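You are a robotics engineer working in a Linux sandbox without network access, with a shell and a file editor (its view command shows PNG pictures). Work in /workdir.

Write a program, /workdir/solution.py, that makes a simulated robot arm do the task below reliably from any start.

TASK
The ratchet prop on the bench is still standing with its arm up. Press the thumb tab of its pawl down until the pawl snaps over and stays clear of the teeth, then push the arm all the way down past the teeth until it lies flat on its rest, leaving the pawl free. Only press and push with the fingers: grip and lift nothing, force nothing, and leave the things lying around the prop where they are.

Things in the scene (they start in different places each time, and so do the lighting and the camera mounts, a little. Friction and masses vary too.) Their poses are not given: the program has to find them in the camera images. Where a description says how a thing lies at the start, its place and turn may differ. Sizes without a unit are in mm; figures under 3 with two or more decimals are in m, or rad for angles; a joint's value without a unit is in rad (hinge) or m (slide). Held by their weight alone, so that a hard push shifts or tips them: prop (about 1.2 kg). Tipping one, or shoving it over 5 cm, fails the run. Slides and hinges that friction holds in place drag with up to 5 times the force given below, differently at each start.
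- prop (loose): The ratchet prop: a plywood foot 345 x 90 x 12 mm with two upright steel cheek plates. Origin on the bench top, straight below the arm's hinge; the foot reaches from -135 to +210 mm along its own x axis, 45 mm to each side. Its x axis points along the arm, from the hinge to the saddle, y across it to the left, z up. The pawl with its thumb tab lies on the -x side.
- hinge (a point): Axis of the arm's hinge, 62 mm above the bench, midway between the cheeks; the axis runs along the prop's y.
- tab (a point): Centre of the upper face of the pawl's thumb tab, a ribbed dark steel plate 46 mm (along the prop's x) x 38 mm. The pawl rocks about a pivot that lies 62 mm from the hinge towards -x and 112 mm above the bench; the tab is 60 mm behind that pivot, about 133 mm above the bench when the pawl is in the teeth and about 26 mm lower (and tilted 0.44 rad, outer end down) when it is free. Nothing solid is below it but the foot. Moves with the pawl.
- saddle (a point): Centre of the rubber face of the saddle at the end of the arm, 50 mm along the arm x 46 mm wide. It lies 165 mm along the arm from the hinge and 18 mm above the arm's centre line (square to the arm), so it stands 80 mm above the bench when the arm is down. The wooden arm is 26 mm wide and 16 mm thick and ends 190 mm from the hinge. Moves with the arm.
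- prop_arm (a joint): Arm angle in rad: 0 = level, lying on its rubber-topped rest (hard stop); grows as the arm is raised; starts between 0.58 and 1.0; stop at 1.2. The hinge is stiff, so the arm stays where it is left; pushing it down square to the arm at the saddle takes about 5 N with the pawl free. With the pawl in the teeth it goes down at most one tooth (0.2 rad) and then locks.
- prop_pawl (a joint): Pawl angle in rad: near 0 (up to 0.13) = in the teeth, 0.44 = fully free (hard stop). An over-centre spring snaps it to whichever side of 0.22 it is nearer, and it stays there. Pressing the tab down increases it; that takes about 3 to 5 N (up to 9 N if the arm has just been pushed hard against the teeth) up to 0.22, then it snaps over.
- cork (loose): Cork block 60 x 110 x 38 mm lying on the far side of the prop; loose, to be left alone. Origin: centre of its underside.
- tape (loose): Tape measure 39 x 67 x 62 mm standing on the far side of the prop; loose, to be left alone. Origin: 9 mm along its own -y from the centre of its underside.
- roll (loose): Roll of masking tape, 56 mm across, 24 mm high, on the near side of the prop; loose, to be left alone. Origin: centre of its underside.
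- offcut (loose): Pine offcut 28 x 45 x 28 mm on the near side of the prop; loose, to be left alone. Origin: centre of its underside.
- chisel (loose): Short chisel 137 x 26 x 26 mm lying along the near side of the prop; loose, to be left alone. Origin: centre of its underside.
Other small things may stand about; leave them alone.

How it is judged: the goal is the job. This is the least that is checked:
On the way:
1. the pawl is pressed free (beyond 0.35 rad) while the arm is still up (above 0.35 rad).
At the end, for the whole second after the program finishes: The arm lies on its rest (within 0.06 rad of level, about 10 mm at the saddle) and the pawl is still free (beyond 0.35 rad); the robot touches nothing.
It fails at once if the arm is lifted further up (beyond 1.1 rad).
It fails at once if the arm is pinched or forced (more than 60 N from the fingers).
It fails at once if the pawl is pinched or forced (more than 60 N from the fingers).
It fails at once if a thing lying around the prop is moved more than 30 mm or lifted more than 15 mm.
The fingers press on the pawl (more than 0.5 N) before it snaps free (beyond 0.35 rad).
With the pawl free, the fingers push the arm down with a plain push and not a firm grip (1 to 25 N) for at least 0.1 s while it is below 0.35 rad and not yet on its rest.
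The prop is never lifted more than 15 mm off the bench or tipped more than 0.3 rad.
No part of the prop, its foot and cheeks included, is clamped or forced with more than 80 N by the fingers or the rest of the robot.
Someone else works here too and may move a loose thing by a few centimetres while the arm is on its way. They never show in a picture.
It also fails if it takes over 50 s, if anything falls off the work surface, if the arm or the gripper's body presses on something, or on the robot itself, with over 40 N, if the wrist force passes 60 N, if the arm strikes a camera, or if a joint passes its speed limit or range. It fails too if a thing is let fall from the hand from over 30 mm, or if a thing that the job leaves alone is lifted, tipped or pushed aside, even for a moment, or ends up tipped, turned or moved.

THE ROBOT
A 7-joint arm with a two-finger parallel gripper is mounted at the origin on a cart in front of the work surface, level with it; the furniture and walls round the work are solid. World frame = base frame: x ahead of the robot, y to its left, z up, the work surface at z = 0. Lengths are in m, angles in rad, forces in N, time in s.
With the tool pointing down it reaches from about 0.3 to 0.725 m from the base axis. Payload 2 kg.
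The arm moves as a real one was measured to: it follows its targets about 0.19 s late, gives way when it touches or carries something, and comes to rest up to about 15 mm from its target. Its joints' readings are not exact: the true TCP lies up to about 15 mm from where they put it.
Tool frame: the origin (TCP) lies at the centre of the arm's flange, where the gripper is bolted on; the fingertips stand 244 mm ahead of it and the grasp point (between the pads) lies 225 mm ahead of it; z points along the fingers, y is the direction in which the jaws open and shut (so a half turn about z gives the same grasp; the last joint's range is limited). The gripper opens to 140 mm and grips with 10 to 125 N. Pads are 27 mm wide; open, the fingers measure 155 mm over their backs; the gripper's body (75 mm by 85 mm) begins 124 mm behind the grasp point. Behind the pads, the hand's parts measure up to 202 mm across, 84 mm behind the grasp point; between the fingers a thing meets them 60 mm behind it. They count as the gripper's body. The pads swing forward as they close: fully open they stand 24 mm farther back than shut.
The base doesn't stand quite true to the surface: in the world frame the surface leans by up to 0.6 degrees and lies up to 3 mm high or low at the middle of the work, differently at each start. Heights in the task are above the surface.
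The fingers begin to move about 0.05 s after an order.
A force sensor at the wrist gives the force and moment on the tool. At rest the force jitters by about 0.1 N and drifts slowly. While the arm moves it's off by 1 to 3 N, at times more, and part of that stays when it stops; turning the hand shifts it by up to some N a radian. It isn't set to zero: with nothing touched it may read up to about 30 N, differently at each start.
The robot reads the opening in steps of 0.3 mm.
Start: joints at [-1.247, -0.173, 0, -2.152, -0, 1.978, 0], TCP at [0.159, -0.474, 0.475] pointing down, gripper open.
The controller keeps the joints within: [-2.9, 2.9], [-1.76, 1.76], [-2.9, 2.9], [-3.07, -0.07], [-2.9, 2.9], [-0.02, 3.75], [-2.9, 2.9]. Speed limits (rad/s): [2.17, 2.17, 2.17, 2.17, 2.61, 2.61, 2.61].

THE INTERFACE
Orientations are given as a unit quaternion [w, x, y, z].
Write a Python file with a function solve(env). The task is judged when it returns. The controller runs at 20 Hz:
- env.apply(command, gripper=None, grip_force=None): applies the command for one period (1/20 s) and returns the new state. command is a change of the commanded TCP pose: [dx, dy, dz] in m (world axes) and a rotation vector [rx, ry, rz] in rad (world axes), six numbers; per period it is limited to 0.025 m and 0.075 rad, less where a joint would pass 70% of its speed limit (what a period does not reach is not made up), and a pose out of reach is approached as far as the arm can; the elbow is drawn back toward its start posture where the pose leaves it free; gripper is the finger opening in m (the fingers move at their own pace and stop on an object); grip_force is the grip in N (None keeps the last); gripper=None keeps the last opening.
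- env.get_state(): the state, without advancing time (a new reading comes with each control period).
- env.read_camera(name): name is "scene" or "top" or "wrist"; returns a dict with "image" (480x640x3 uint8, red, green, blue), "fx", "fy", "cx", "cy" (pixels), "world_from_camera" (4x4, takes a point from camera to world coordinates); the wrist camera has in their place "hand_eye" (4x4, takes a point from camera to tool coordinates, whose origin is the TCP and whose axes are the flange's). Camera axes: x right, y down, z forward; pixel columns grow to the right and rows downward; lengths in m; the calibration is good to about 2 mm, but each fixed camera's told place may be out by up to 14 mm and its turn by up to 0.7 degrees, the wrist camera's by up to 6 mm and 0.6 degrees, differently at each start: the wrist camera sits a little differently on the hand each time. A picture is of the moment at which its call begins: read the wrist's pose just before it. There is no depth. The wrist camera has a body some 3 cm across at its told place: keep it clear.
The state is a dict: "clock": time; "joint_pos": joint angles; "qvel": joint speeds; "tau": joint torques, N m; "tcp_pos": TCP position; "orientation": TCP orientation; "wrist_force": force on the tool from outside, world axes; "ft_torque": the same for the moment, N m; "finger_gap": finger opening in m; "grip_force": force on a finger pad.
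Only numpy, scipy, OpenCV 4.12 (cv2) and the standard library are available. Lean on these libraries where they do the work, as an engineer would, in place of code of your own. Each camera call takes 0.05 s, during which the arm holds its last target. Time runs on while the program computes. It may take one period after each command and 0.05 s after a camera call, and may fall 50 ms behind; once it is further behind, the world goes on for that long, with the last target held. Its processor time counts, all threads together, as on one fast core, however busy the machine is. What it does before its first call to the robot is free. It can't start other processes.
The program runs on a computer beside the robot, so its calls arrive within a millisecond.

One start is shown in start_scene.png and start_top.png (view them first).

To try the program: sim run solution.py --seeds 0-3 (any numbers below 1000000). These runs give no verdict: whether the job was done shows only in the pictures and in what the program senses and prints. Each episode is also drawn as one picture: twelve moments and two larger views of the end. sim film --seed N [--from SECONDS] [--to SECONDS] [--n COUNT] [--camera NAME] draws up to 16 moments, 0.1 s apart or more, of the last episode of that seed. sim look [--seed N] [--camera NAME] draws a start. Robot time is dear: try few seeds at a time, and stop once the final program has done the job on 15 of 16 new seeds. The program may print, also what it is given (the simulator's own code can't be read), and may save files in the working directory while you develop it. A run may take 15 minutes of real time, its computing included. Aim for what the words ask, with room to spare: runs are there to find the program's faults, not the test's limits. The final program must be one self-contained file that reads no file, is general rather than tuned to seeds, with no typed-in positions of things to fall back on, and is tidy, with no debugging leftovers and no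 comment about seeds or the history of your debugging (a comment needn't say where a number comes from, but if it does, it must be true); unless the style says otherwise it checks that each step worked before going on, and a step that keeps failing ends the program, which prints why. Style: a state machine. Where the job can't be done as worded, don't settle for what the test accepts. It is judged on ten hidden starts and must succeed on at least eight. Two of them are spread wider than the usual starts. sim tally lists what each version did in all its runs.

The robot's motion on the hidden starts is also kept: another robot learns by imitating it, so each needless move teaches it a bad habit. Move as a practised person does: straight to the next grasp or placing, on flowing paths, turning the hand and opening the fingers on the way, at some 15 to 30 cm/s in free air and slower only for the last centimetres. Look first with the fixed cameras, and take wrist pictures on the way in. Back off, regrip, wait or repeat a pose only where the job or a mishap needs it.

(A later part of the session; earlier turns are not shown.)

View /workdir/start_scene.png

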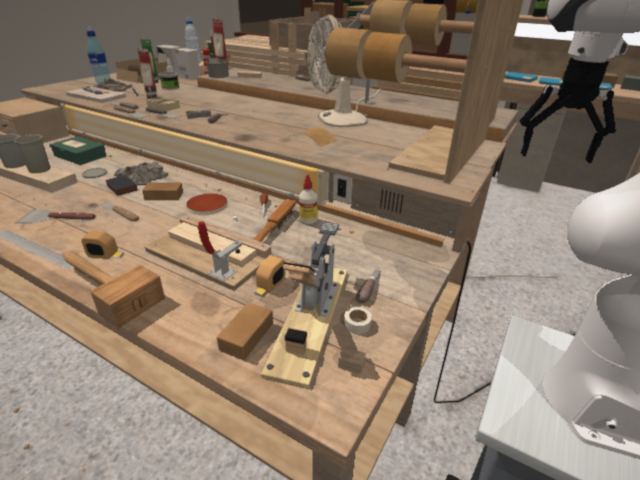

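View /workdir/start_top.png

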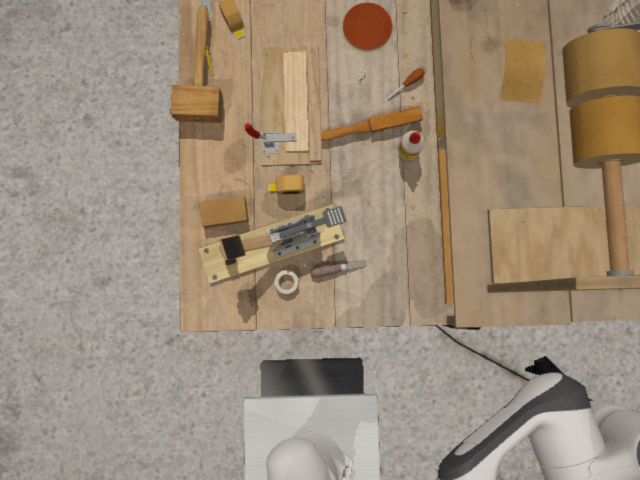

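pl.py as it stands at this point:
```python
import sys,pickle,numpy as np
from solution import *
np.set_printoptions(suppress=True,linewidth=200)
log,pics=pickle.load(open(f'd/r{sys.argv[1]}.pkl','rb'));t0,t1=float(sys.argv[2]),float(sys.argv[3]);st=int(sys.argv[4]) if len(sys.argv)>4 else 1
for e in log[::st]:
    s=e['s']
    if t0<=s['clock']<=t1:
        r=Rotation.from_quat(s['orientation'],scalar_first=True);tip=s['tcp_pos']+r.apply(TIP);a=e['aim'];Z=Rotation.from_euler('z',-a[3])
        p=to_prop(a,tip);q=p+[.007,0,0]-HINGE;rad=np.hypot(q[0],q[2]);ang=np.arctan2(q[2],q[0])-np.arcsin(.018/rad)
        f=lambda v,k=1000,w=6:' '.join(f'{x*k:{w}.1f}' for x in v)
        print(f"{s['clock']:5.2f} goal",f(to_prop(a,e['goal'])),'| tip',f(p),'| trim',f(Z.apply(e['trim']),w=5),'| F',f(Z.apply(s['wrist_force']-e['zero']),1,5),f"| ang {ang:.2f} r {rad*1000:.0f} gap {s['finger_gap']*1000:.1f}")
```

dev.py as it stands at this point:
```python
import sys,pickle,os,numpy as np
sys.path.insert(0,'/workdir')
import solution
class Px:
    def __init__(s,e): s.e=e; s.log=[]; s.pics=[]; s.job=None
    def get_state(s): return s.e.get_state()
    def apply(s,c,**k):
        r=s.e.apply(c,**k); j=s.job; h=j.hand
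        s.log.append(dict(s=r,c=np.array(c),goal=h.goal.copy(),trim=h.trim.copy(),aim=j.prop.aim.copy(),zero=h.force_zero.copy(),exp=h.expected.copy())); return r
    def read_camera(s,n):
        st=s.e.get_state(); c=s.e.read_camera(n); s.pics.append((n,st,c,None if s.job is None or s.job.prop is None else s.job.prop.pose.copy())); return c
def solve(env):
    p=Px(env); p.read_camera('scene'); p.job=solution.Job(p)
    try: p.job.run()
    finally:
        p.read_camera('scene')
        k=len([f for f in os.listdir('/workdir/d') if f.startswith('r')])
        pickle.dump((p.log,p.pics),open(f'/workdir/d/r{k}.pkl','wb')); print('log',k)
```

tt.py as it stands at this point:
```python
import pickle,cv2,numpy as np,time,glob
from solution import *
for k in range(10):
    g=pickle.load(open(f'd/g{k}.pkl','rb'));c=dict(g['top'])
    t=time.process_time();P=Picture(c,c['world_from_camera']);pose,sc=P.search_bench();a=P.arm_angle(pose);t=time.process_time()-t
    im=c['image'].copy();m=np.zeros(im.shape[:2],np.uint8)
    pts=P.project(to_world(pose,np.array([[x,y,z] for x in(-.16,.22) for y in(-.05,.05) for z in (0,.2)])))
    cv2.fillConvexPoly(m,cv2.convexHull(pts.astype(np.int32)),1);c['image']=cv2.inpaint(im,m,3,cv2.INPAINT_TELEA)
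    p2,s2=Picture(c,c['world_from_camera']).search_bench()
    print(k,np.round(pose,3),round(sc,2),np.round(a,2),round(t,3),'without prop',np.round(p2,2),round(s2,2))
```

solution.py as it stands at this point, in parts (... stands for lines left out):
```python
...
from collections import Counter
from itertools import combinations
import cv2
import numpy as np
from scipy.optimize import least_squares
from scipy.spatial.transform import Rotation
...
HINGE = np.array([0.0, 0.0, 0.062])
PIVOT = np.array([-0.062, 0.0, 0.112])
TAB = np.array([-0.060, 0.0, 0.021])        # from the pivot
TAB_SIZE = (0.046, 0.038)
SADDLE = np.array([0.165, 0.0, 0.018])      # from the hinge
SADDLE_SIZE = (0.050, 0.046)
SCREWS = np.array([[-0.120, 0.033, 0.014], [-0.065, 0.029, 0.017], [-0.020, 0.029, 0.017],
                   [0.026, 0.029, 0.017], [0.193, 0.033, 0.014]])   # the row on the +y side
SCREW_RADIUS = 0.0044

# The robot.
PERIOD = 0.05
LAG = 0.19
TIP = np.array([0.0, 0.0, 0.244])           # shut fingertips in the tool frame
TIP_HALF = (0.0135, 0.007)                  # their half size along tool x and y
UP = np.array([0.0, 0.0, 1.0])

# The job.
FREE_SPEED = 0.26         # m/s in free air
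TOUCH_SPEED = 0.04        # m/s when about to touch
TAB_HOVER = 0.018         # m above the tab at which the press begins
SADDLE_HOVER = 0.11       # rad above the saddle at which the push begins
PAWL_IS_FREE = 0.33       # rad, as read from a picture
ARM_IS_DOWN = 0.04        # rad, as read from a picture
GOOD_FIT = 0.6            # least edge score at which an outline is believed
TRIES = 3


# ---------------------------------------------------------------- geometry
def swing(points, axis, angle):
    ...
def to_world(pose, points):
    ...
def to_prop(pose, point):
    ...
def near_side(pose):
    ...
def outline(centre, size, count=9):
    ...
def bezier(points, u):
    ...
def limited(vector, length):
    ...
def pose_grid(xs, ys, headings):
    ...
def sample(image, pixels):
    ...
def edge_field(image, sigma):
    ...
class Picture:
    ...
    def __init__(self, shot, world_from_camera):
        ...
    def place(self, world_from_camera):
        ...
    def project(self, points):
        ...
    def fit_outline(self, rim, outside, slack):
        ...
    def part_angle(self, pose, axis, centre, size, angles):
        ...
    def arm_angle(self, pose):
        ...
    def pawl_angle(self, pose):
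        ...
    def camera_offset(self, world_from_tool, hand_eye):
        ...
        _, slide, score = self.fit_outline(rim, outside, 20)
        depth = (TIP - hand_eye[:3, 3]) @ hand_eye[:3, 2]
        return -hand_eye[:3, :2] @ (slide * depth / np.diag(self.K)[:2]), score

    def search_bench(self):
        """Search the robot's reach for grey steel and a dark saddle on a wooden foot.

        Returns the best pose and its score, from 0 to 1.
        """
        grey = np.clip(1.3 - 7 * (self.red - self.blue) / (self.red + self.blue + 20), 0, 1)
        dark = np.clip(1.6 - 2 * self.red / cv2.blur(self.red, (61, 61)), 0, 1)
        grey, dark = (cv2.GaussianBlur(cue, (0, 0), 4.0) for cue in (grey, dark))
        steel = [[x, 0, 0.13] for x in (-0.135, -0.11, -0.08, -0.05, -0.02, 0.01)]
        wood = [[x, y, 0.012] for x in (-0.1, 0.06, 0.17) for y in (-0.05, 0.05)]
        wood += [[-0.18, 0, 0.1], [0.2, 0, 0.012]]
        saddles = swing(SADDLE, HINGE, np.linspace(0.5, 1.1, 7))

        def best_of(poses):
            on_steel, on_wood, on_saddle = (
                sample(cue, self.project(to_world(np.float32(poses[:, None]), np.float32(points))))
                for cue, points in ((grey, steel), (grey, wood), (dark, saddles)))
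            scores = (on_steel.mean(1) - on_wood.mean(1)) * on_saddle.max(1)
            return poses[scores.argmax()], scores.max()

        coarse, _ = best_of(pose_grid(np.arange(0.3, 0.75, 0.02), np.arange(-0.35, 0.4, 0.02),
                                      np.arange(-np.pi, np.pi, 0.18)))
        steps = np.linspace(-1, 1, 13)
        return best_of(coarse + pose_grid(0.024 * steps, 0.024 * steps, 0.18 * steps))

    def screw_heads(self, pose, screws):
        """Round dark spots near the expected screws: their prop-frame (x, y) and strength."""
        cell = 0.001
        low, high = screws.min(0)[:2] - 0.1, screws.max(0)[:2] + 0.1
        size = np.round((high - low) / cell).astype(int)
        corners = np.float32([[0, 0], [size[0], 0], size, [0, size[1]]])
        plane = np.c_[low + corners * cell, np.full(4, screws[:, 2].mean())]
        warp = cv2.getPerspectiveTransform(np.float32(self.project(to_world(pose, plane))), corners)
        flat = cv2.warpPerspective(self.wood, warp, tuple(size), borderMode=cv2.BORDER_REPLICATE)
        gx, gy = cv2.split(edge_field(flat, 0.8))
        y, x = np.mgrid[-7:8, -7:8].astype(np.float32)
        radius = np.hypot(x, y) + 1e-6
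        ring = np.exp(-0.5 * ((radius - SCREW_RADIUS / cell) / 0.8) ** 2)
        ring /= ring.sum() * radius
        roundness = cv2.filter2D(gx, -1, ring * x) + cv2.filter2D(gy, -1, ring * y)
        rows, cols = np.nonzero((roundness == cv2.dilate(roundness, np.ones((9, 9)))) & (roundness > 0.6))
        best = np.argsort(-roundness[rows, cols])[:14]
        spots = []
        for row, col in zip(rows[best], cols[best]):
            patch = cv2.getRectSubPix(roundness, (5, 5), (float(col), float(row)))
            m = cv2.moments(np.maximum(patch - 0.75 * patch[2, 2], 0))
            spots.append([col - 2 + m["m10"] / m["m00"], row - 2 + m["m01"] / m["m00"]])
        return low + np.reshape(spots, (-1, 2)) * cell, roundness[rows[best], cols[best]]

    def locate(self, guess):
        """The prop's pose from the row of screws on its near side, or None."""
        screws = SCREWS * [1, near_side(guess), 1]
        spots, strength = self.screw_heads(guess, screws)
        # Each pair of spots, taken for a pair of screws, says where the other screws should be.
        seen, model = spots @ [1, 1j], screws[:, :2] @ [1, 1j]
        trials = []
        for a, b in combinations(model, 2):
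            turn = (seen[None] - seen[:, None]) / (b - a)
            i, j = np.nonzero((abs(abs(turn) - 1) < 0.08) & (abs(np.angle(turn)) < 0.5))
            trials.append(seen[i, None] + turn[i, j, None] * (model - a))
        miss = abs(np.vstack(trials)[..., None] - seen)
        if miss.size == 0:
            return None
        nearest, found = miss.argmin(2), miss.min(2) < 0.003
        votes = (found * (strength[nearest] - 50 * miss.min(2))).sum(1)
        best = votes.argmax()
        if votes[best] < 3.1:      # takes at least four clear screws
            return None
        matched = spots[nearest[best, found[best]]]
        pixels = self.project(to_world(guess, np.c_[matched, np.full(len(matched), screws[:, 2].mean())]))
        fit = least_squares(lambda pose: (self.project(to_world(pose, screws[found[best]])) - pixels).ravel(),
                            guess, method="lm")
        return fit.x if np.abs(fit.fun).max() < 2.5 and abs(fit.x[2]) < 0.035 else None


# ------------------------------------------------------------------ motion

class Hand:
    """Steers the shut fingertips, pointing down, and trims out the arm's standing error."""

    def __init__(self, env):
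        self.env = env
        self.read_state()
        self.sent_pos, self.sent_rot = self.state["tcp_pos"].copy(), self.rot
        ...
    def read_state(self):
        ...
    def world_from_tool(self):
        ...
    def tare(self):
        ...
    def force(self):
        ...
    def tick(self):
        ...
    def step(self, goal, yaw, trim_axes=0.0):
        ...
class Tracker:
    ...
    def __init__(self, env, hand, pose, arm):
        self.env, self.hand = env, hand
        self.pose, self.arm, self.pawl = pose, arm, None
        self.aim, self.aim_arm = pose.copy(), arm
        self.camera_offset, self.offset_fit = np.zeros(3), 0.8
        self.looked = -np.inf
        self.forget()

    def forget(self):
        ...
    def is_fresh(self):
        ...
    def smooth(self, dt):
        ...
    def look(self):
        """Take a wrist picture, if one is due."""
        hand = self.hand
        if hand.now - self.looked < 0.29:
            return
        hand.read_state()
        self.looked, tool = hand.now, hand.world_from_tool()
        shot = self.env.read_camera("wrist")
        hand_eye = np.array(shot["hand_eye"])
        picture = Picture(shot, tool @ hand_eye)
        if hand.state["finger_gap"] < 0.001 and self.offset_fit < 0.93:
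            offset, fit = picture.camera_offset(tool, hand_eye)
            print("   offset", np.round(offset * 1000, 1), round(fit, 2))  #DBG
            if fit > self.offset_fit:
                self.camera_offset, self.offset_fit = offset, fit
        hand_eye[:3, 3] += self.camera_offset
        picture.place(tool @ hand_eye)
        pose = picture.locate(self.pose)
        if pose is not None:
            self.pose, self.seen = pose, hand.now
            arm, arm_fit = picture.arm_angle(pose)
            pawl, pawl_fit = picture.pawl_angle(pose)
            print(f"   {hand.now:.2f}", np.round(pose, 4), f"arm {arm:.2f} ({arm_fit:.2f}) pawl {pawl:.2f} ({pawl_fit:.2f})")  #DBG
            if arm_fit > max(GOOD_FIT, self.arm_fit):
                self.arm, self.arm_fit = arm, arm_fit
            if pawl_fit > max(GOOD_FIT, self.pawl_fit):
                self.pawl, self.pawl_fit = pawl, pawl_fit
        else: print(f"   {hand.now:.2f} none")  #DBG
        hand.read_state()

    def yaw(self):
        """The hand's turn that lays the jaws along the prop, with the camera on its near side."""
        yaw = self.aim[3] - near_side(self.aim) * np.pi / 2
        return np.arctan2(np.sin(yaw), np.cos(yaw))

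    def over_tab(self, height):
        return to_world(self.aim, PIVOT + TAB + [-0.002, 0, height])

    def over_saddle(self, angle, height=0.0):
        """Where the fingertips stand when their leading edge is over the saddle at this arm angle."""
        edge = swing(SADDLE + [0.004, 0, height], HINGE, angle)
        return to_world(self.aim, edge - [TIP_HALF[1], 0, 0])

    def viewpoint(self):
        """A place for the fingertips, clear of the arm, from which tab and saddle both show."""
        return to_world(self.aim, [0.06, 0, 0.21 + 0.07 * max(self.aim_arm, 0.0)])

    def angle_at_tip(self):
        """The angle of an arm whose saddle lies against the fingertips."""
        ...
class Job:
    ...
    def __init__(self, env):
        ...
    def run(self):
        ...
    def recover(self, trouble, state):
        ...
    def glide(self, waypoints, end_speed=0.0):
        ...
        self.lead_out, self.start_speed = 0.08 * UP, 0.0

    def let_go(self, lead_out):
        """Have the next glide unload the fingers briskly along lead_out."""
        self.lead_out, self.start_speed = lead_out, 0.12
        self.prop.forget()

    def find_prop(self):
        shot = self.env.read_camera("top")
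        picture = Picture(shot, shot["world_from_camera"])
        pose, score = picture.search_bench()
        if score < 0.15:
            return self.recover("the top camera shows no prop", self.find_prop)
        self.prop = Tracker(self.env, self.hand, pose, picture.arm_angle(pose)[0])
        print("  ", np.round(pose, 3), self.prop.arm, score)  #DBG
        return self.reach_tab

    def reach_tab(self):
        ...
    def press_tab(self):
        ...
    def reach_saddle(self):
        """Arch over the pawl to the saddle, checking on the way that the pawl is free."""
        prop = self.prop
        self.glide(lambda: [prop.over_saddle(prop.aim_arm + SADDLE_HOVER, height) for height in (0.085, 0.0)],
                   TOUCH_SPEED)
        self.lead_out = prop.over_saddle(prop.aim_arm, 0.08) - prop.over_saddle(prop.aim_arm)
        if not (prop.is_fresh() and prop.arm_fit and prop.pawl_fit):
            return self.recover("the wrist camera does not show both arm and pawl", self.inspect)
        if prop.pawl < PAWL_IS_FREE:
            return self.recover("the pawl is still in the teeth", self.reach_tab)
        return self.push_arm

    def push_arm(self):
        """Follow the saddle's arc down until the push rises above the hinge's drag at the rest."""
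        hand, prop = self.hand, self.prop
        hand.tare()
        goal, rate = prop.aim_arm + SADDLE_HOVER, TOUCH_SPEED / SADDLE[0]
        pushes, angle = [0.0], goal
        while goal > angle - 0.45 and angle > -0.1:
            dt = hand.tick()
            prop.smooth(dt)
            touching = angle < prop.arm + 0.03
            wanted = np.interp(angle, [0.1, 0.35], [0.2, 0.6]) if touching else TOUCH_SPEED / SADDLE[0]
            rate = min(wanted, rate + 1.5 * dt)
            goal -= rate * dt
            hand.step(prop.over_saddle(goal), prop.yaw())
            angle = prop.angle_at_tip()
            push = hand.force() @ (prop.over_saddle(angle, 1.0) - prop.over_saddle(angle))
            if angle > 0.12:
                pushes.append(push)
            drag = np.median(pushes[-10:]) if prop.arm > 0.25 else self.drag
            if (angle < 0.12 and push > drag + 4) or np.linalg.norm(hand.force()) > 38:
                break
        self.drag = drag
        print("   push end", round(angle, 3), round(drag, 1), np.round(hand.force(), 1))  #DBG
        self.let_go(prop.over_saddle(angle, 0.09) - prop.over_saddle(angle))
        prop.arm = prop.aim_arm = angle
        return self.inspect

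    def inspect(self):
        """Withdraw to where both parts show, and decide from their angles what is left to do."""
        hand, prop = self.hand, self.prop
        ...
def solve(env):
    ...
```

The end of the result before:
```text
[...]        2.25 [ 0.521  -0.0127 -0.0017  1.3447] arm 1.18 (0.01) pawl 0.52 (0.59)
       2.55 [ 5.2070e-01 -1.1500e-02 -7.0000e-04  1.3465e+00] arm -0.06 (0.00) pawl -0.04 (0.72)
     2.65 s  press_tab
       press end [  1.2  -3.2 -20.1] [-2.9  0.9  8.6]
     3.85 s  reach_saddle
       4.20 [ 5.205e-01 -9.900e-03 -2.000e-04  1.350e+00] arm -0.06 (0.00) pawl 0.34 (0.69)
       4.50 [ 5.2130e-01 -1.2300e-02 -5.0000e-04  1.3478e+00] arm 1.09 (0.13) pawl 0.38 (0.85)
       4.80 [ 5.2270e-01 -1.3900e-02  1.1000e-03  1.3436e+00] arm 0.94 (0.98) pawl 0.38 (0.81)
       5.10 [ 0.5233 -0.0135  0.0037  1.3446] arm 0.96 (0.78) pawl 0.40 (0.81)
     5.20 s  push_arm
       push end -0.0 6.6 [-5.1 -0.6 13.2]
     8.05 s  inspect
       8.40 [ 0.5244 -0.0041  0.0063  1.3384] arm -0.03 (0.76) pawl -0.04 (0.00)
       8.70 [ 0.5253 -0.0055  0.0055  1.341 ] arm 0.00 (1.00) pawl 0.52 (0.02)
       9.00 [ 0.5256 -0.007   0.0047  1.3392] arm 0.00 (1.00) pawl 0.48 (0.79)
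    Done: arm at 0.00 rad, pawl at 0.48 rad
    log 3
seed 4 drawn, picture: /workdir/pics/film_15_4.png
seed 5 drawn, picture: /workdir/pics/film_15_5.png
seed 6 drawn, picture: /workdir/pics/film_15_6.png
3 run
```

```bash
cd /workdir; cat > ba2.py <<'E'
import pickle,cv2,numpy as np
from solution import *
np.set_printoptions(suppress=True,linewidth=200,precision=2)
obs=[]
def edgepts(W,pose,rim,out,img,sign=1,rng=5):
    r=W.project(to_world(pose,rim));n=W.project(to_world(pose,out))-r;n/=np.linalg.norm(n,axis=1,keepdims=True)
    t=np.arange(-rng,rng+.01,.25);v=sample(img,r[:,None]+t[None,:,None]*n[:,None]);g=np.gradient(v,axis=1)*sign
    i=g.argmax(1);ok=(g.max(1)>.012)&(i>0)&(i<len(t)-1)&(r[:,0]>8)&(r[:,0]<632)
    return r+t[i][:,None]*n,n,ok
for k in range(4):
  log,pics=pickle.load(open(f'd/r{k}.pkl','rb'))
  for n,s,c,g in pics:
    if n!='wrist':continue
    T=np.eye(4);T[:3,:3]=Rotation.from_quat(s['orientation'],scalar_first=True).as_matrix();T[:3,3]=s['tcp_pos']
    W=Picture(c,T@c['hand_eye']);pose=W.locate(g)
    if pose is None: continue
    a,fa=W.arm_angle(pose);p,fp=W.pawl_angle(pose)
    if fa<.9 or fp<.7: continue
    sp,st=W.screw_heads(pose,SCREWS);S=np.vstack([SCREWS,SCREWS[[4]]*[1,-1,1]])
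    d=np.linalg.norm(S[:,None,:2]-sp[None],axis=2);ok=d.min(1)<.004
    px=W.project(to_world(pose,np.c_[sp[d.argmin(1)],np.full(6,SCREWS[:,2].mean())]))
    print(k,s['clock'],st[d.argmin(1)]*ok)
    sm=cv2.GaussianBlur(W.wood,(0,0),.8);yel=cv2.GaussianBlur(np.log(c['image'][...,1]+10.).astype(np.float32)-np.log(W.blue+10),(0,0),.8)
    sa=outline(SADDLE,SADDLE_SIZE);ta=outline(TAB,TAB_SIZE);fo=outline([.0375,0,.012],(.345,.09),15)
    obs.append(dict(k=k,W=W,pose=pose,a=a,px=px,ok=ok,sa=edgepts(W,pose,*[swing(q,HINGE,a) for q in sa],sm),ta=edgepts(W,pose,*[swing(q,PIVOT,.44) for q in ta],sm),fo=edgepts(W,pose,*fo,yel,-1)))
def mod(x): return np.array([[x[0],x[5],x[7]],[x[1],x[6],x[8]],[x[2],x[6],x[8]],[x[3],x[6],x[8]],[x[4],x[5],x[7]],[x[4],-x[5],x[7]]])
def res(x):
    r=[[(x[7]-.0135)*1000,(x[8]-.017)*1000]]
    for i,o in enumerate(obs):
        d=x[9+7*i:16+7*i];Rr=Rotation.from_rotvec([d[4],d[5],0]);pr=lambda P:o['W'].project(to_world(d[:4],Rr.apply(P)))
        r.append(((pr(mod(x))-o['px'])[o['ok']]).ravel()*2)
        for key,P in (('sa',swing(sa[0],HINGE,d[6] if o['a']>.2 else 0.)),('ta',swing(ta[0],PIVOT,.44)),('fo',fo[0])):
            e,n,ok=o[key];r.append(((pr(P)-e)*n).sum(1)[ok])
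        r.append(d[4:6]*50)
    return np.concatenate(r)
x0=np.r_[SCREWS[:,0],.033,.029,.014,.017,np.concatenate([[*o['pose'],0,0,o['a']] for o in obs])]
s=least_squares(res,x0,loss='cauchy',f_scale=.5,x_scale=.01);print(mod(s.x)*1000,np.median(abs(s.fun)))
for i,o in enumerate(obs): d=s.x[9+7*i:16+7*i];print(o['k'],(d[:4]-o['pose'])*1000,d[4:6]*57.3,d[6],o['a'])
ims=[]
for k in (1,2,3):
    log,pics=pickle.load(open(f'd/r{k}.pkl','rb'));a,b=pics[0][2]['image'],pics[-1][2]['image']
    ims.append(cv2.resize(np.dstack([a[...,0],b[...,0],b[...,0]])[230:410,210:400],None,fx=3.5,fy=3.5,interpolation=cv2.INTER_CUBIC))
cv2.imwrite('s.png',np.hstack(ims))
E
python3 ba2.py
```

View /workdir/s.png

```text
0 5.15 [0.98 0.97 0.97 0.97 0.93 0.  ]
1 4.9 [0.95 0.97 0.97 0.97 0.91 0.  ]
1 5.2 [0.92 0.97 0.97 0.97 0.96 0.  ]
1 8.65 [0.88 0.97 0.97 0.97 0.95 0.  ]
2 4.95 [0.93 0.96 0.97 0.96 0.93 0.  ]
2 8.35 [0.89 0.96 0.92 0.95 0.93 0.  ]
3 4.8 [0.96 0.98 0.97 0.96 0.92 0.  ]
3 9.0 [0.95 0.98 0.97 0.98 0.93 0.  ]
[[-118.83   33.6    13.67]
 [ -64.91   30.17   16.95]
 [ -20.83   30.17   16.95]
 [  25.43   30.17   16.95]
 [ 193.61   33.6    13.67]
 [ 193.61  -33.6    13.67]] 0.304949089255394
0 [ 0.86 -0.52  1.59 -2.97] [-0.85  1.82] 0.8695630907454833 0.7949999999999999
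1 [ 1.16 -0.34  4.91 -4.35] [-0.86  2.22] 0.8013564331072719 0.72
1 [ 1.04  0.55  2.76 -2.84] [-0.95  1.68] 0.8004825237779124 0.7349999999999999
1 [ 1.17  0.34  1.54 -2.98] [-0.79  1.23] 0.48445438809944497 0.015
2 [ 0.53  0.63  3.51 -2.26] [-0.24  2.11] 0.7590350173236652 0.69
2 [ 0.53  0.82  2.14 -4.63] [-0.23  1.78] 0.14313425693296436 -0.015
3 [ 0.39 -0.58  5.89 -5.66] [-0.69  2.31] 1.0194346675244568 0.9299999999999999
3 [ 1.11  0.09  1.86 -5.5 ] [-0.79  1.44] -5.135775109515512 0.0
```

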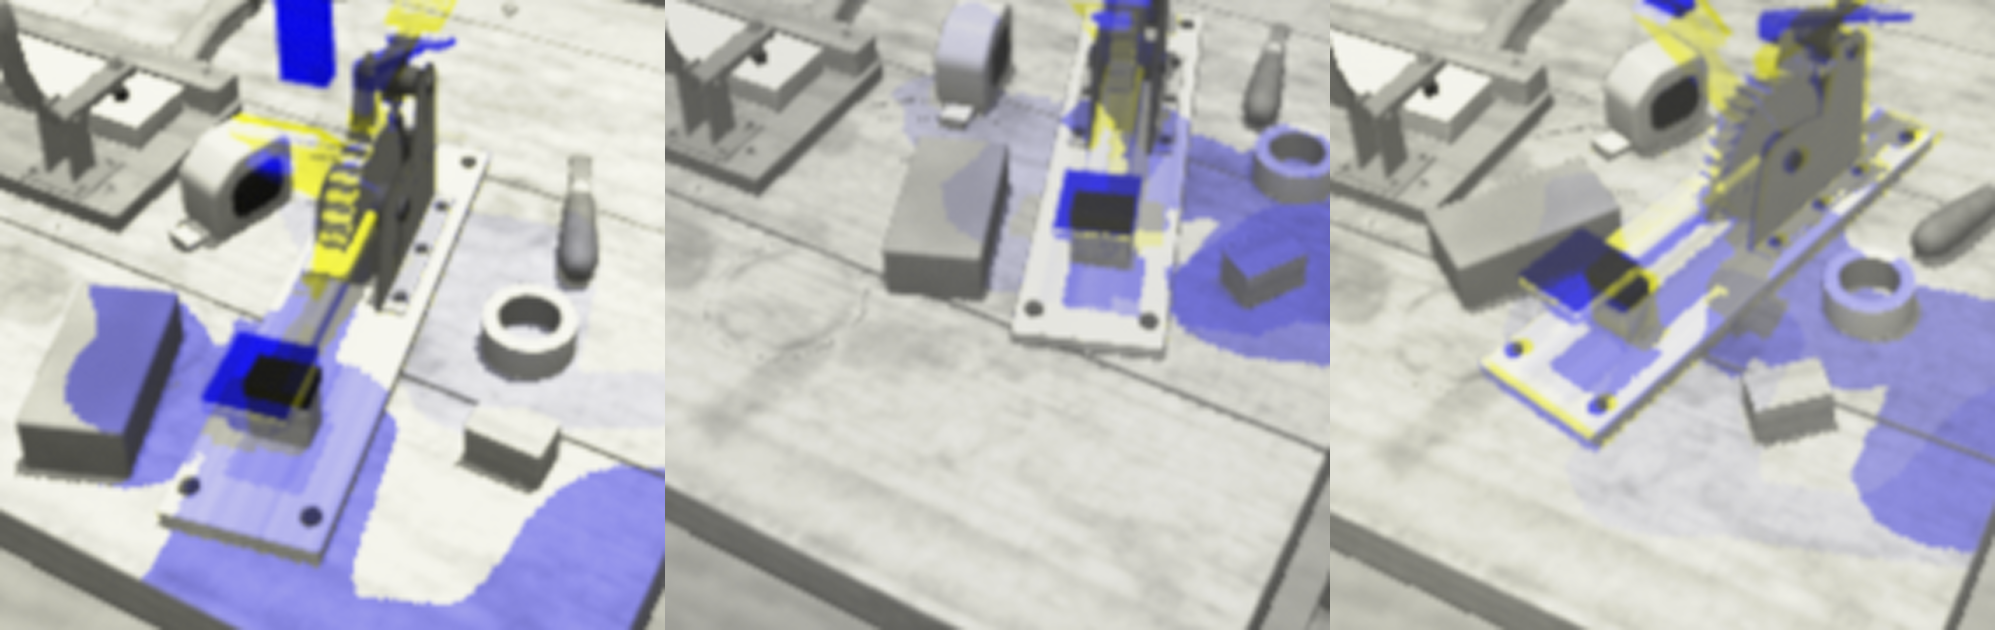

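```bash
cd /workdir; python3 - <<'E'
s=open('ba2.py').read()
s=s[:s.index("def res(x)")]
s+='''
sa=outline(SADDLE,SADDLE_SIZE);ta=outline(TAB,TAB_SIZE);fo=outline([.0375,0,.012],(.345,.09),15)
def res(x,wk,wt):
    r=[[(x[7]-.0135)*1000,(x[8]-.017)*1000,x[-1]*wk,x[-2]*wk]]
    for i,o in enumerate(obs):
        d=x[9+7*i:16+7*i];Rr=Rotation.from_rotvec([d[4],d[5],0]);K=o['W'].K
        def pr(P):
            u=(o['W'].project(to_world(d[:4],Rr.apply(P)))-K[:2,2])/K[0,0]
            return u*(1+x[-2]+x[-1]*(u*u).sum(1,keepdims=True))*K[0,0]+K[:2,2]
        r.append(((pr(mod(x))-o['px'])[o['ok']]).ravel()*2)
        for key,P in (('sa',swing(sa[0],HINGE,d[6] if o['a']>.2 else 0.)),('ta',swing(ta[0],PIVOT,.44)),('fo',fo[0])):
            e,n,ok=o[key];r.append(((pr(P)-e)*n).sum(1)[ok])
        r.append(d[4:6]*wt)
    return np.concatenate(r)
x0=np.r_[SCREWS[:,0],.033,.029,.014,.017,np.concatenate([[*o['pose'],0,0,o['a']] for o in obs]),0,0]
for wk,wt in ((1e4,20),(1,20),(1e4,1e4),(1,1e4)):
    s=least_squares(res,x0,loss='soft_l1',f_scale=.5,x_scale=.01,args=(wk,wt),max_nfev=40);print(wk,wt,'cost',s.cost,(mod(s.x)*1000)[:5].T,s.x[-2:]*100)
    print(np.array([s.x[13+7*i:15+7*i]*57.3 for i in range(len(obs))]).T)
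'''
open('ba3.py','w').write(s)
E
python3 ba3.py | tail -22; python3 pl.py 3 4.8 8.5 2
```

```text
3 4.8 [0.96 0.98 0.97 0.96 0.92 0.  ]
3 9.0 [0.95 0.98 0.97 0.98 0.93 0.  ]
10000.0 20 cost 138.0893208534555 [[-118.96  -65.05  -21.     25.25  193.76]
 [  33.7    30.17   30.17   30.17   33.7 ]
 [  13.58   16.92   16.92   16.92   13.58]] [0. 0.]
[[-0.78 -0.84 -1.04 -0.8  -0.31 -0.31 -0.68 -0.78]
 [ 1.03  2.15  1.94  1.46  2.18  1.91  2.13  1.63]]
1 20 cost 131.2674400558787 [[-118.97  -65.18  -21.26   24.92  192.68]
 [  33.58   30.25   30.25   30.25   33.58]
 [  13.55   17.47   17.47   17.47   13.55]] [1.5  2.14]
[[-0.87 -0.9  -1.1  -0.81 -0.36 -0.29 -0.75 -0.74]
 [ 1.19  2.26  1.85  1.36  2.17  1.64  2.26  1.36]]
10000.0 10000.0 cost 272.30197449558545 [[-120.25  -65.32  -20.81   25.62  191.77]
 [  32.95   29.49   29.49   29.49   32.95]
 [  12.74   15.9    15.9    15.9    12.74]] [-0.  0.]
[[-0. -0. -0. -0.  0. -0. -0. -0.]
 [-0.  0.  0.  0.  0.  0.  0.  0.]]
1 10000.0 cost 269.81133596317966 [[-120.42  -65.34  -20.95   25.39  191.48]
 [  32.91   29.72   29.72   29.72   32.91]
 [  12.6    17.18   17.18   17.18   12.6 ]] [0.47 1.9 ]
[[-0. -0. -0. -0.  0.  0. -0. -0.]
 [-0.  0.  0.  0.  0.  0.  0.  0.]]
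 4.80 goal   13.2    0.1  234.6 | tip  -32.2   -9.5  232.2 | trim  -3.3  -3.5  -3.3 | F   0.7  -1.0   1.4 | ang 1.61 r 172 gap -0.0
 4.95 goal   40.1    0.0  227.3 | tip    2.2   -5.1  232.1 | trim  -1.4  -2.1  -4.0 | F   0.8   1.0   0.3 | ang 1.41 r 170 gap -0.0
 5.05 goal   51.2    0.0  222.6 | tip   19.9   -1.8  228.6 | trim   0.7  -1.0  -4.8 | F  -0.4   0.6   0.8 | ang 1.30 r 169 gap -0.0
 5.20 goal   60.1    0.0  218.1 | tip   43.6    4.2  218.8 | trim   2.2  -0.6  -5.2 | F   0.5   1.2  -1.1 | ang 1.15 r 165 gap -0.0
 5.30 goal   63.9   -0.0  216.5 | tip   53.5    6.8  213.7 | trim   2.4  -1.5  -4.6 | F   0.4   0.5  -1.8 | ang 1.08 r 163 gap -0.0
 5.40 goal   67.6    0.0  214.7 | tip   60.0    7.0  211.1 | trim   2.4  -1.5  -4.6 | F  -0.4  -0.1  -0.8 | ang 1.04 r 163 gap -0.0
 5.50 goal   71.3    0.0  212.8 | tip   64.6    6.4  210.0 | trim   2.4  -1.5  -4.6 | F  -0.4  -0.2   0.4 | ang 1.01 r 164 gap -0.0
 5.60 goal   74.9   -0.0  210.9 | tip   68.4    5.9  209.1 | trim   2.4  -1.5  -4.6 | F  -0.9   0.3  -0.1 | ang 0.99 r 165 gap -0.0
 5.70 goal   78.5   -0.0  208.9 | tip   70.0    5.5  208.4 | trim   2.4  -1.5  -4.6 | F  -3.3   2.4   3.0 | ang 0.98 r 165 gap -0.0
 5.80 goal   82.1    0.0  206.8 | tip   70.2    5.6  208.4 | trim   2.4  -1.5  -4.6 | F  -4.3   1.6   2.7 | ang 0.98 r 166 gap -0.0
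 5.90 goal   85.5   -0.0  204.5 | tip   70.6    5.6  208.3 | trim   2.4  -1.5  -4.6 | F  -4.4   0.9   3.3 | ang 0.97 r 166 gap -0.0
 6.00 goal   90.5   -0.0  201.2 | tip   72.2    5.4  208.3 | trim   2.4  -1.5  -4.6 | F  -4.5   1.0   3.8 | ang 0.97 r 166 gap -0.0
 6.10 goal   97.4    0.0  196.1 | tip   75.5    5.0  207.5 | trim   2.4  -1.5  -4.6 | F  -5.1   1.8   5.5 | ang 0.95 r 167 gap -0.0
 6.20 goal  105.3    0.0  189.6 | tip   80.9    4.7  205.4 | trim   2.4  -1.5  -4.6 | F  -4.6   2.0   5.9 | ang 0.91 r 168 gap -0.0
 6.30 goal  112.7   -0.0  182.6 | tip   88.1    4.6  201.3 | trim   2.4  -1.5  -4.6 | F  -4.6   1.5   6.0 | ang 0.87 r 169 gap -0.0
 6.40 goal  119.8   -0.0  175.2 | tip   96.5    4.6  195.8 | trim   2.4  -1.5  -4.6 | F  -3.8   2.3   5.9 | ang 0.81 r 169 gap -0.0
 6.50 goal  126.3    0.0  167.4 | tip  105.3    4.5  189.2 | trim   2.4  -1.5  -4.6 | F  -3.4   1.8   5.7 | ang 0.74 r 170 gap -0.0
 6.60 goal  132.4    0.0  159.2 | tip  113.8    4.5  182.0 | trim   2.4  -1.5  -4.6 | F  -4.5   1.2   5.4 | ang 0.68 r 170 gap -0.0
 6.70 goal  138.0    0.0  150.7 | tip  121.6    4.4  174.3 | trim   2.4  -1.5  -4.6 | F  -2.3   1.8   5.2 | ang 0.61 r 171 gap -0.0
 6.80 goal  143.0    0.0  141.8 | tip  128.8    4.4  166.3 | trim   2.4  -1.5  -4.6 | F  -2.2   1.3   7.1 | ang 0.55 r 171 gap -0.0
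 6.90 goal  147.6    0.0  132.7 | tip  135.4    4.4  158.0 | trim   2.4  -1.5  -4.6 | F  -3.7   1.9   6.2 | ang 0.49 r 172 gap -0.0
 7.00 goal  151.5    0.0  123.3 | tip  141.3    4.4  149.3 | trim   2.4  -1.5  -4.6 | F  -2.7   3.2   6.3 | ang 0.43 r 172 gap -0.0
 7.10 goal  154.9   -0.0  113.7 | tip  146.7    4.4  140.3 | trim   2.4  -1.5  -4.6 | F  -1.8   3.4   6.4 | ang 0.37 r 173 gap -0.0
 7.20 goal  157.7   -0.0  104.1 | tip  151.5    4.4  130.9 | trim   2.4  -1.5  -4.6 | F  -2.0   2.1   5.5 | ang 0.31 r 173 gap -0.0
 7.30 goal  159.5    0.0   95.9 | tip  155.8    4.4  121.2 | trim   2.4  -1.5  -4.6 | F  -1.1   2.7   7.6 | ang 0.24 r 173 gap -0.0
 7.40 goal  160.8    0.0   89.2 | tip  159.2    4.5  111.6 | trim   2.4  -1.5  -4.6 | F  -0.6   2.4   6.7 | ang 0.19 r 173 gap -0.0
 7.50 goal  161.5   -0.0   84.0 | tip  161.8    4.5  103.0 | trim   2.4  -1.5  -4.6 | F  -1.8   2.6   4.7 | ang 0.13 r 174 gap -0.0
 7.60 goal  162.0    0.0   80.1 | tip  163.5    4.6   96.0 | trim   2.4  -1.5  -4.6 | F  -1.5   3.0   4.9 | ang 0.09 r 174 gap -0.0
 7.70 goal  162.3    0.0   76.7 | tip  164.6    4.6   90.5 | trim   2.4  -1.5  -4.6 | F  -0.1   2.7   5.8 | ang 0.06 r 174 gap -0.0
 7.80 goal  162.6    0.0   73.3 | tip  165.2    4.7   86.5 | trim   2.4  -1.5  -4.6 | F  -0.8   3.0   5.4 | ang 0.04 r 174 gap -0.0
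 7.90 goal  162.8    0.0   69.9 | tip  165.7    4.7   83.3 | trim   2.4  -1.5  -4.6 | F  -0.8   3.0   5.8 | ang 0.02 r 174 gap -0.0
 8.00 goal  162.9   -0.0   66.5 | tip  166.0    4.6   80.8 | trim   2.4  -1.5  -4.6 | F  -1.9   5.0  15.2 | ang 0.00 r 174 gap -0.0
 8.10 goal  162.8    0.0   72.3 | tip  166.0    4.5   80.8 | trim   2.4  -1.5  -4.6 | F  -1.6   5.1  12.3 | ang 0.00 r 174 gap -0.0
 8.20 goal  160.5    0.0   91.7 | tip  166.0    4.4   81.0 | trim   2.4  -1.5  -4.6 | F  -1.4   4.0   7.2 | ang 0.01 r 174 gap -0.0
 8.30 goal  153.7    0.0  115.7 | tip  165.8    3.8   81.8 | trim   2.4  -1.5  -4.6 | F  -0.2   1.5  -1.8 | ang 0.01 r 174 gap -0.0
 8.40 goal  142.0    0.0  138.9 | tip  164.0   -0.9   87.4 | trim   2.4  -1.5  -4.6 | F   0.8   0.7  -2.7 | ang 0.04 r 173 gap -0.0
```

```bash
cd /workdir; python3 - <<'E'
s=open('solution.py').read()
def rep(a,b):
    global s
    assert s.count(a)==1,a
    s=s.replace(a,b)
def between(a,b,new):
    global s
    i=s.index(a);j=s.index(b,i);s=s[:i]+new+s[j:]
between("SCREWS = ","SCREW_RADIUS","""SCREWS = np.array([[-0.1190, 0.0337, 0.0136], [-0.0650, 0.0302, 0.0169], [-0.0210, 0.0302, 0.0169],
                   [0.0253, 0.0302, 0.0169], [0.1937, 0.0337, 0.0136]])   # the row on the +y side
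""")
rep("PAWL_IS_FREE = 0.33       # rad, as read from a picture","PAWL_IS_FREE = 0.28       # rad, midway between the two places where the pawl can stay")
rep("        Returns the best pose and its score, from 0 to 1.\n","        Returns the prop's pose and arm angle, or None.\n")
between("        def best_of(poses):","    def screw_heads",'''        def rate(poses):
            on_steel, on_wood, on_saddle = (
                sample(cue, self.project(to_world(np.float32(poses[:, None]), np.float32(points))))
                for cue, points in ((grey, steel), (grey, wood), (dark, saddles)))
            return (on_steel.mean(1) - on_wood.mean(1)) * on_saddle.max(1)

        poses = pose_grid(np.arange(0.3, 0.71, 0.02), np.arange(-0.3, 0.31, 0.02), np.arange(-np.pi, np.pi, 0.18))
        scores = rate(poses)
        steps = np.linspace(-1, 1, 13)
        # Take the best candidate whose saddle and tab show the right outlines.
        for _ in range(6):
            coarse = poses[scores.argmax()]
            scores[np.linalg.norm(poses[:, :2] - coarse[:2], axis=1) < 0.05] = -1
            fine = coarse + pose_grid(0.024 * steps, 0.024 * steps, 0.18 * steps)
            pose = fine[rate(fine).argmax()]
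            arm, arm_fit = self.arm_angle(pose)
            if arm_fit > 0.75 and self.pawl_angle(pose)[1] > 0.45:
                return pose, arm
        return None

''')
rep('''    def locate(self, guess):
        """The prop's pose from the row of screws on its near side, or None."""''','''    def match_screws(self, guess):
        """The screws seen on the prop's near side, as prop-frame points and pixels, or None."""''')
between("        pixels = self.project(to_world(guess, np.c_[matched","\n\n# ------------------------------------------------------------------ motion",'''        heads = np.c_[matched, np.full(len(matched), screws[:, 2].mean())]
        return screws[found[best]], self.project(to_world(guess, heads))
''')
rep("        self.looked = -np.inf\n","        self.tilt = 0.0           # rad by which the hand leans along the prop, unknown to its joints\n        self.looked = -np.inf\n")
between("        picture.place(tool @ hand_eye)\n        pose = picture.locate","            arm, arm_fit = picture.arm_angle(pose)",'''        if self.fit_pose(picture, tool @ hand_eye):
            pose = self.pose
''')
rep("round(pose, 4), f\"arm","round(pose, 3), f\"tilt {self.tilt*57.3:.1f} arm")
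rep('''    def yaw(self):''','''    def fit_pose(self, picture, world_from_camera):
        """Fit the prop's pose and the hand's tilt about its fingertips to the screws; True if it worked."""
        across = np.array([-np.sin(self.pose[3]), np.cos(self.pose[3]), 0.0])

        def lean(tilt):
            turn = np.eye(4)
            turn[:3, :3] = cv2.Rodrigues(tilt * across)[0]
            turn[:3, 3] = self.hand.tip - turn[:3, :3] @ self.hand.tip
            picture.place(turn @ world_from_camera)

        def residuals(x):
            lean(x[4])
            return np.append(picture.project(to_world(x[:4], screws)) - pixels, 20 * (x[4] - self.tilt))

        lean(self.tilt)
        match = picture.match_screws(self.pose)
        if match is None:
            return False
        screws, pixels = match
        fit = least_squares(residuals, np.append(self.pose, self.tilt), method="lm")
        if np.abs(fit.fun).max() > 2.0 or abs(fit.x[2]) > 0.035 or abs(fit.x[4]) > 0.08:
            return False
        self.pose, self.tilt, self.seen = fit.x[:4], fit.x[4], self.hand.now
        lean(self.tilt)
        return True

    def yaw(self):''')
between("        picture = Picture(shot, shot[\"world_from_camera\"])","        return self.reach_tab",'''        found = Picture(shot, shot["world_from_camera"]).search_bench()
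        if found is None:
            return self.recover("the top camera shows no prop", self.find_prop)
        self.prop = Tracker(self.env, self.hand, *found)
        print("  ", np.round(found[0], 3), found[1])  #DBG
''')
between("    def push_arm(self):","        self.let_go(prop.over_saddle(angle, 0.09)",'''    def push_arm(self):
        """Follow the saddle's arc down until the push rises above the hinge's drag at the rest."""
        hand, prop = self.hand, self.prop
        hand.tare()
        goal = angle = prop.aim_arm + SADDLE_HOVER
        rate, give = TOUCH_SPEED / SADDLE[0], np.zeros(3)
        pushes, touching = [], False
        while goal > angle - 0.7 and angle > -0.1:
            dt = hand.tick()
            prop.smooth(dt)
            if touching:
                rate = min(np.interp(angle, [0.12, 0.38], [0.2, 0.6]), rate + 1.5 * dt)
                give = limited(give + dt * self.give_way(angle), 0.05)
            goal -= rate * dt
            hand.step(prop.over_saddle(goal) + give, prop.yaw())
            angle = prop.angle_at_tip()
            push = hand.force() @ prop.saddle_normal(angle)
            touching = touching or push > 2.5 or angle < prop.arm - 0.06
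            if NEAR_REST < angle < prop.arm - 0.1:
                pushes.append(push)
                self.drag = np.median(pushes[-10:])
            if (angle < NEAR_REST and push > self.drag + 4) or np.linalg.norm(hand.force()) > 42:
                break
        print("   push end", round(angle, 3), round(self.drag, 1), np.round(hand.force(), 1), np.round(give * 1000))  #DBG
''')
rep("self.let_go(prop.over_saddle(angle, 0.09) - prop.over_saddle(angle))","self.let_go(0.09 * prop.saddle_normal(angle))")
rep("self.lead_out = prop.over_saddle(prop.aim_arm, 0.08) - prop.over_saddle(prop.aim_arm)","self.lead_out = 0.08 * prop.saddle_normal(prop.aim_arm)")
rep('''    def viewpoint(self):''','''    def saddle_normal(self, angle):
        return self.over_saddle(angle, 1.0) - self.over_saddle(angle)

    def viewpoint(self):''')
rep('''    def find_prop(self):''','''    def give_way(self, angle):
        """The level velocity that keeps the push steep, so that the loose prop is not shoved along.

        It yields to side forces, but draws the fingertips back if they slip on the saddle.
        """
        force = self.hand.force()
        excess = force - 0.5 * force[2] * self.prop.saddle_normal(angle)
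        slip = self.prop.over_saddle(angle) - self.hand.tip
        return (1 - UP) * (0.005 * excess + 3.0 * (slip - limited(slip, 0.008)))

    def find_prop(self):''')
rep("PAWL_IS_FREE =","NEAR_REST = 0.15          # rad below which a rise in force is taken for the arm's rest\nPAWL_IS_FREE =")
open('solution.py','w').write(s)
E
cat > replay.py <<'E'
import sys,pickle,numpy as np,time
from solution import *
np.set_printoptions(suppress=True)
class E:
    def get_state(s): return s.s
    def read_camera(s,n): return s.c
for k in sys.argv[1:]:
    log,pics=pickle.load(open(f'd/r{k}.pkl','rb'));e=E();print('run',k);ts=[]
    for n,e.s,e.c,g in pics:
        if n=='top': h=Hand(e);T=Tracker(e,h,*Picture(e.c,e.c['world_from_camera']).search_bench());print(T.pose,T.arm)
        if n=='wrist': h.read_state();T.looked=-9;t=time.process_time();T.look();ts.append(time.process_time()-t)
    print(np.round(ts,3))
E
cat > tt.py <<'E'
import pickle,cv2,numpy as np,time,glob
from solution import *
for k in range(10):
    g=pickle.load(open(f'd/g{k}.pkl','rb'));c=dict(g['top'])
    t=time.process_time();P=Picture(c,c['world_from_camera']);pose,a=P.search_bench();t=time.process_time()-t
    im=c['image'].copy();m=np.zeros(im.shape[:2],np.uint8)
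    pts=P.project(to_world(pose,np.array([[x,y,z] for x in(-.16,.22) for y in(-.05,.05) for z in (0,.2)])))
    cv2.fillConvexPoly(m,cv2.convexHull(pts.astype(np.int32)),1);c['image']=cv2.inpaint(im,m,3,cv2.INPAINT_TELEA)
    print(k,np.round(pose,3),np.round(P.arm_angle(pose),2),np.round(P.pawl_angle(pose),2),round(t,3),'without prop',Picture(c,c['world_from_camera']).search_bench())
E
export OMP_NUM_THREADS=1; python3 tt.py; python3 replay.py 0 1 2 3
```

```text
0 [0.5   0.064 0.    1.088] [0.93 0.98] [0.04 0.81] 0.053 without prop None
1 [ 0.512 -0.036  0.     1.808] [0.78 0.97] [0.08 0.89] 0.04 without prop None
2 [ 0.5   -0.02   0.     1.328] [0.92 0.98] [0.02 0.78] 0.037 without prop None
3 [0.524 0.06  0.    1.598] [0.63 0.95] [0.08 0.79] 0.04 without prop None
4 [0.544 0.068 0.    1.748] [0.8  0.96] [0.04 0.9 ] 0.039 without prop None
5 [ 0.516 -0.06   0.     1.898] [0.76 0.99] [0.12 0.88] 0.037 without prop None
6 [ 0.52  -0.008  0.     1.358] [0.99 0.96] [-0.02  0.85] 0.039 without prop None
7 [0.508 0.084 0.    1.028] [0.75 0.99] [0.04 0.9 ] 0.038 without prop None
8 [0.52  0.012 0.    1.658] [0.94 0.97] [0.06 0.88] 0.038 without prop None
9 [0.5   0.084 0.    1.628] [0.94 0.98] [-0.04  0.85] 0.039 without prop None
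run 0
[ 0.5        -0.02        0.          1.32840735] 0.915
   offset [-5.   2.8  1.2] 0.97
   1.10 none
   1.40 [ 0.49  -0.039 -0.003  1.302] tilt -0.3 arm -0.06 (0.00) pawl 0.02 (0.52)
   1.70 [ 0.492 -0.039 -0.001  1.298] tilt -0.5 arm -0.06 (0.00) pawl 0.04 (0.42)
   2.00 [ 0.493 -0.037 -0.     1.297] tilt -0.7 arm -0.06 (0.00) pawl 0.04 (0.40)
   2.30 [ 0.493 -0.036 -0.001  1.297] tilt -0.9 arm -0.06 (0.00) pawl 0.10 (0.65)
   4.25 [ 0.493 -0.035  0.001  1.301] tilt -1.1 arm -0.06 (0.00) pawl 0.52 (0.82)
   4.55 [ 0.494 -0.034  0.     1.3  ] tilt -1.2 arm 1.15 (0.03) pawl 0.52 (0.89)
   4.85 [ 0.496 -0.033 -0.001  1.296] tilt -1.4 arm 0.84 (0.66) pawl 0.52 (0.89)
   5.15 [ 0.497 -0.032 -0.003  1.296] tilt -1.2 arm 0.84 (0.99) pawl 0.38 (0.80)
   5.45 [ 0.497 -0.032 -0.006  1.295] tilt -1.2 arm 0.85 (0.76) pawl 0.40 (0.87)
   9.45 [ 0.499 -0.03  -0.006  1.264] tilt -0.3 arm 0.03 (0.80) pawl -0.04 (0.00)
   9.75 [ 0.499 -0.03  -0.007  1.262] tilt -0.5 arm 0.04 (0.86) pawl -0.04 (0.00)
   10.00 [ 0.5   -0.03  -0.007  1.261] tilt -0.5 arm -0.03 (0.96) pawl -0.04 (0.00)
[0.018 0.024 0.023 0.024 0.023 0.023 0.023 0.021 0.019 0.02  0.022 0.022
 0.021]
run 1
[0.544      0.068      0.         1.74840735] 0.8399999999999999
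   offset [ 3.8  2.8 -0.9] 0.97
   1.75 none
   2.05 none
   2.35 [ 0.552  0.058 -0.002  1.75 ] tilt -1.2 arm 0.96 (0.23) pawl 0.44 (0.26)
   2.65 [0.552 0.058 0.001 1.754] tilt -1.2 arm 0.99 (0.07) pawl 0.02 (0.46)
   3.00 [ 0.552  0.058 -0.002  1.754] tilt -1.0 arm -0.06 (0.00) pawl 0.06 (0.68)
   4.30 [ 0.553  0.058 -0.002  1.759] tilt -0.6 arm -0.06 (0.00) pawl 0.38 (0.77)
   4.60 [ 0.553  0.058 -0.002  1.758] tilt -0.8 arm 1.12 (0.03) pawl 0.40 (0.89)
   4.90 [ 0.553  0.063 -0.002  1.754] tilt -1.9 arm 0.76 (0.99) pawl 0.42 (0.91)
   5.20 [ 0.554  0.062 -0.003  1.754] tilt -1.6 arm 0.78 (0.99) pawl 0.42 (0.89)
   8.05 [ 0.553  0.061 -0.005  1.758] tilt -0.9 arm 0.01 (0.78) pawl -0.04 (0.00)
   8.35 [ 0.554  0.061 -0.005  1.756] tilt -0.8 arm 0.03 (1.00) pawl 0.48 (0.28)
   8.65 [ 0.554  0.062 -0.004  1.755] tilt -1.2 arm 0.03 (0.99) pawl 0.40 (0.87)
[0.019 0.018 0.027 0.027 0.026 0.027 0.026 0.024 0.024 0.025 0.025 0.024]
run 2
[ 0.516      -0.06        0.          1.89840735] 0.7649999999999999
   offset [ 1.6  1.1 -0.4] 0.97
   1.40 none
   1.70 none
   2.00 none
   2.30 [ 0.532 -0.079  0.001  1.902] tilt -2.0 arm 0.72 (0.40) pawl 0.08 (0.39)
   2.60 [ 0.532 -0.078  0.003  1.907] tilt -2.4 arm -0.06 (0.00) pawl -0.02 (0.66)
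   4.05 [ 0.532 -0.079  0.003  1.907] tilt -2.3 arm -0.06 (0.00) pawl 0.48 (0.66)
   4.35 [ 0.533 -0.079  0.001  1.907] tilt -1.8 arm 1.08 (0.06) pawl 0.44 (0.87)
   4.65 [ 0.533 -0.077  0.     1.905] tilt -2.2 arm 0.78 (0.98) pawl 0.40 (0.88)
   4.95 [ 0.535 -0.077 -0.002  1.905] tilt -2.1 arm 0.73 (0.99) pawl 0.40 (0.88)
   7.75 [ 0.537 -0.076 -0.004  1.907] tilt -1.7 arm -0.03 (0.61) pawl -0.04 (0.00)
   8.05 [ 0.537 -0.077 -0.004  1.907] tilt -1.7 arm 0.03 (0.99) pawl 0.50 (0.26)
   8.35 [ 0.536 -0.076 -0.003  1.906] tilt -2.0 arm 0.03 (0.99) pawl 0.40 (0.86)
[0.015 0.014 0.014 0.021 0.023 0.023 0.023 0.02  0.02  0.021 0.021 0.02 ]
run 3
[ 0.52       -0.008       0.          1.35840735] 0.99
   offset [-2.8  3.4  0.6] 0.97
   1.35 none
   1.65 [ 0.52  -0.014  0.001  1.346] tilt -0.3 arm -0.06 (0.00) pawl 0.02 (0.27)
   1.95 [ 0.521 -0.014  0.003  1.343] tilt -0.3 arm -0.06 (0.00) pawl 0.18 (0.39)
   2.25 [ 0.521 -0.012  0.006  1.341] tilt -0.6 arm -0.06 (0.00) pawl 0.38 (0.49)
   2.55 [ 0.521 -0.011  0.007  1.341] tilt -0.9 arm -0.06 (0.00) pawl 0.02 (0.76)
   4.20 [ 0.521 -0.01   0.007  1.344] tilt -1.1 arm -0.06 (0.00) pawl 0.44 (0.67)
   4.50 [ 0.522 -0.01   0.007  1.344] tilt -1.2 arm 1.11 (0.11) pawl 0.42 (0.85)
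   4.80 [ 0.525 -0.007  0.007  1.34 ] tilt -1.9 arm 0.99 (0.99) pawl 0.38 (0.85)
   5.10 [ 0.526 -0.007  0.005  1.342] tilt -1.8 arm 1.02 (0.80) pawl 0.40 (0.87)
   8.40 [ 0.526 -0.003  0.003  1.338] tilt -0.9 arm -0.01 (0.76) pawl -0.04 (0.00)
   8.70 [ 0.527 -0.003  0.003  1.339] tilt -1.2 arm 0.03 (1.00) pawl 0.52 (0.03)
   9.00 [ 0.528 -0.002  0.004  1.337] tilt -1.5 arm 0.01 (0.99) pawl 0.40 (0.85)
[0.02  0.027 0.027 0.026 0.03  0.027 0.027 0.024 0.023 0.027 0.026 0.025]
```

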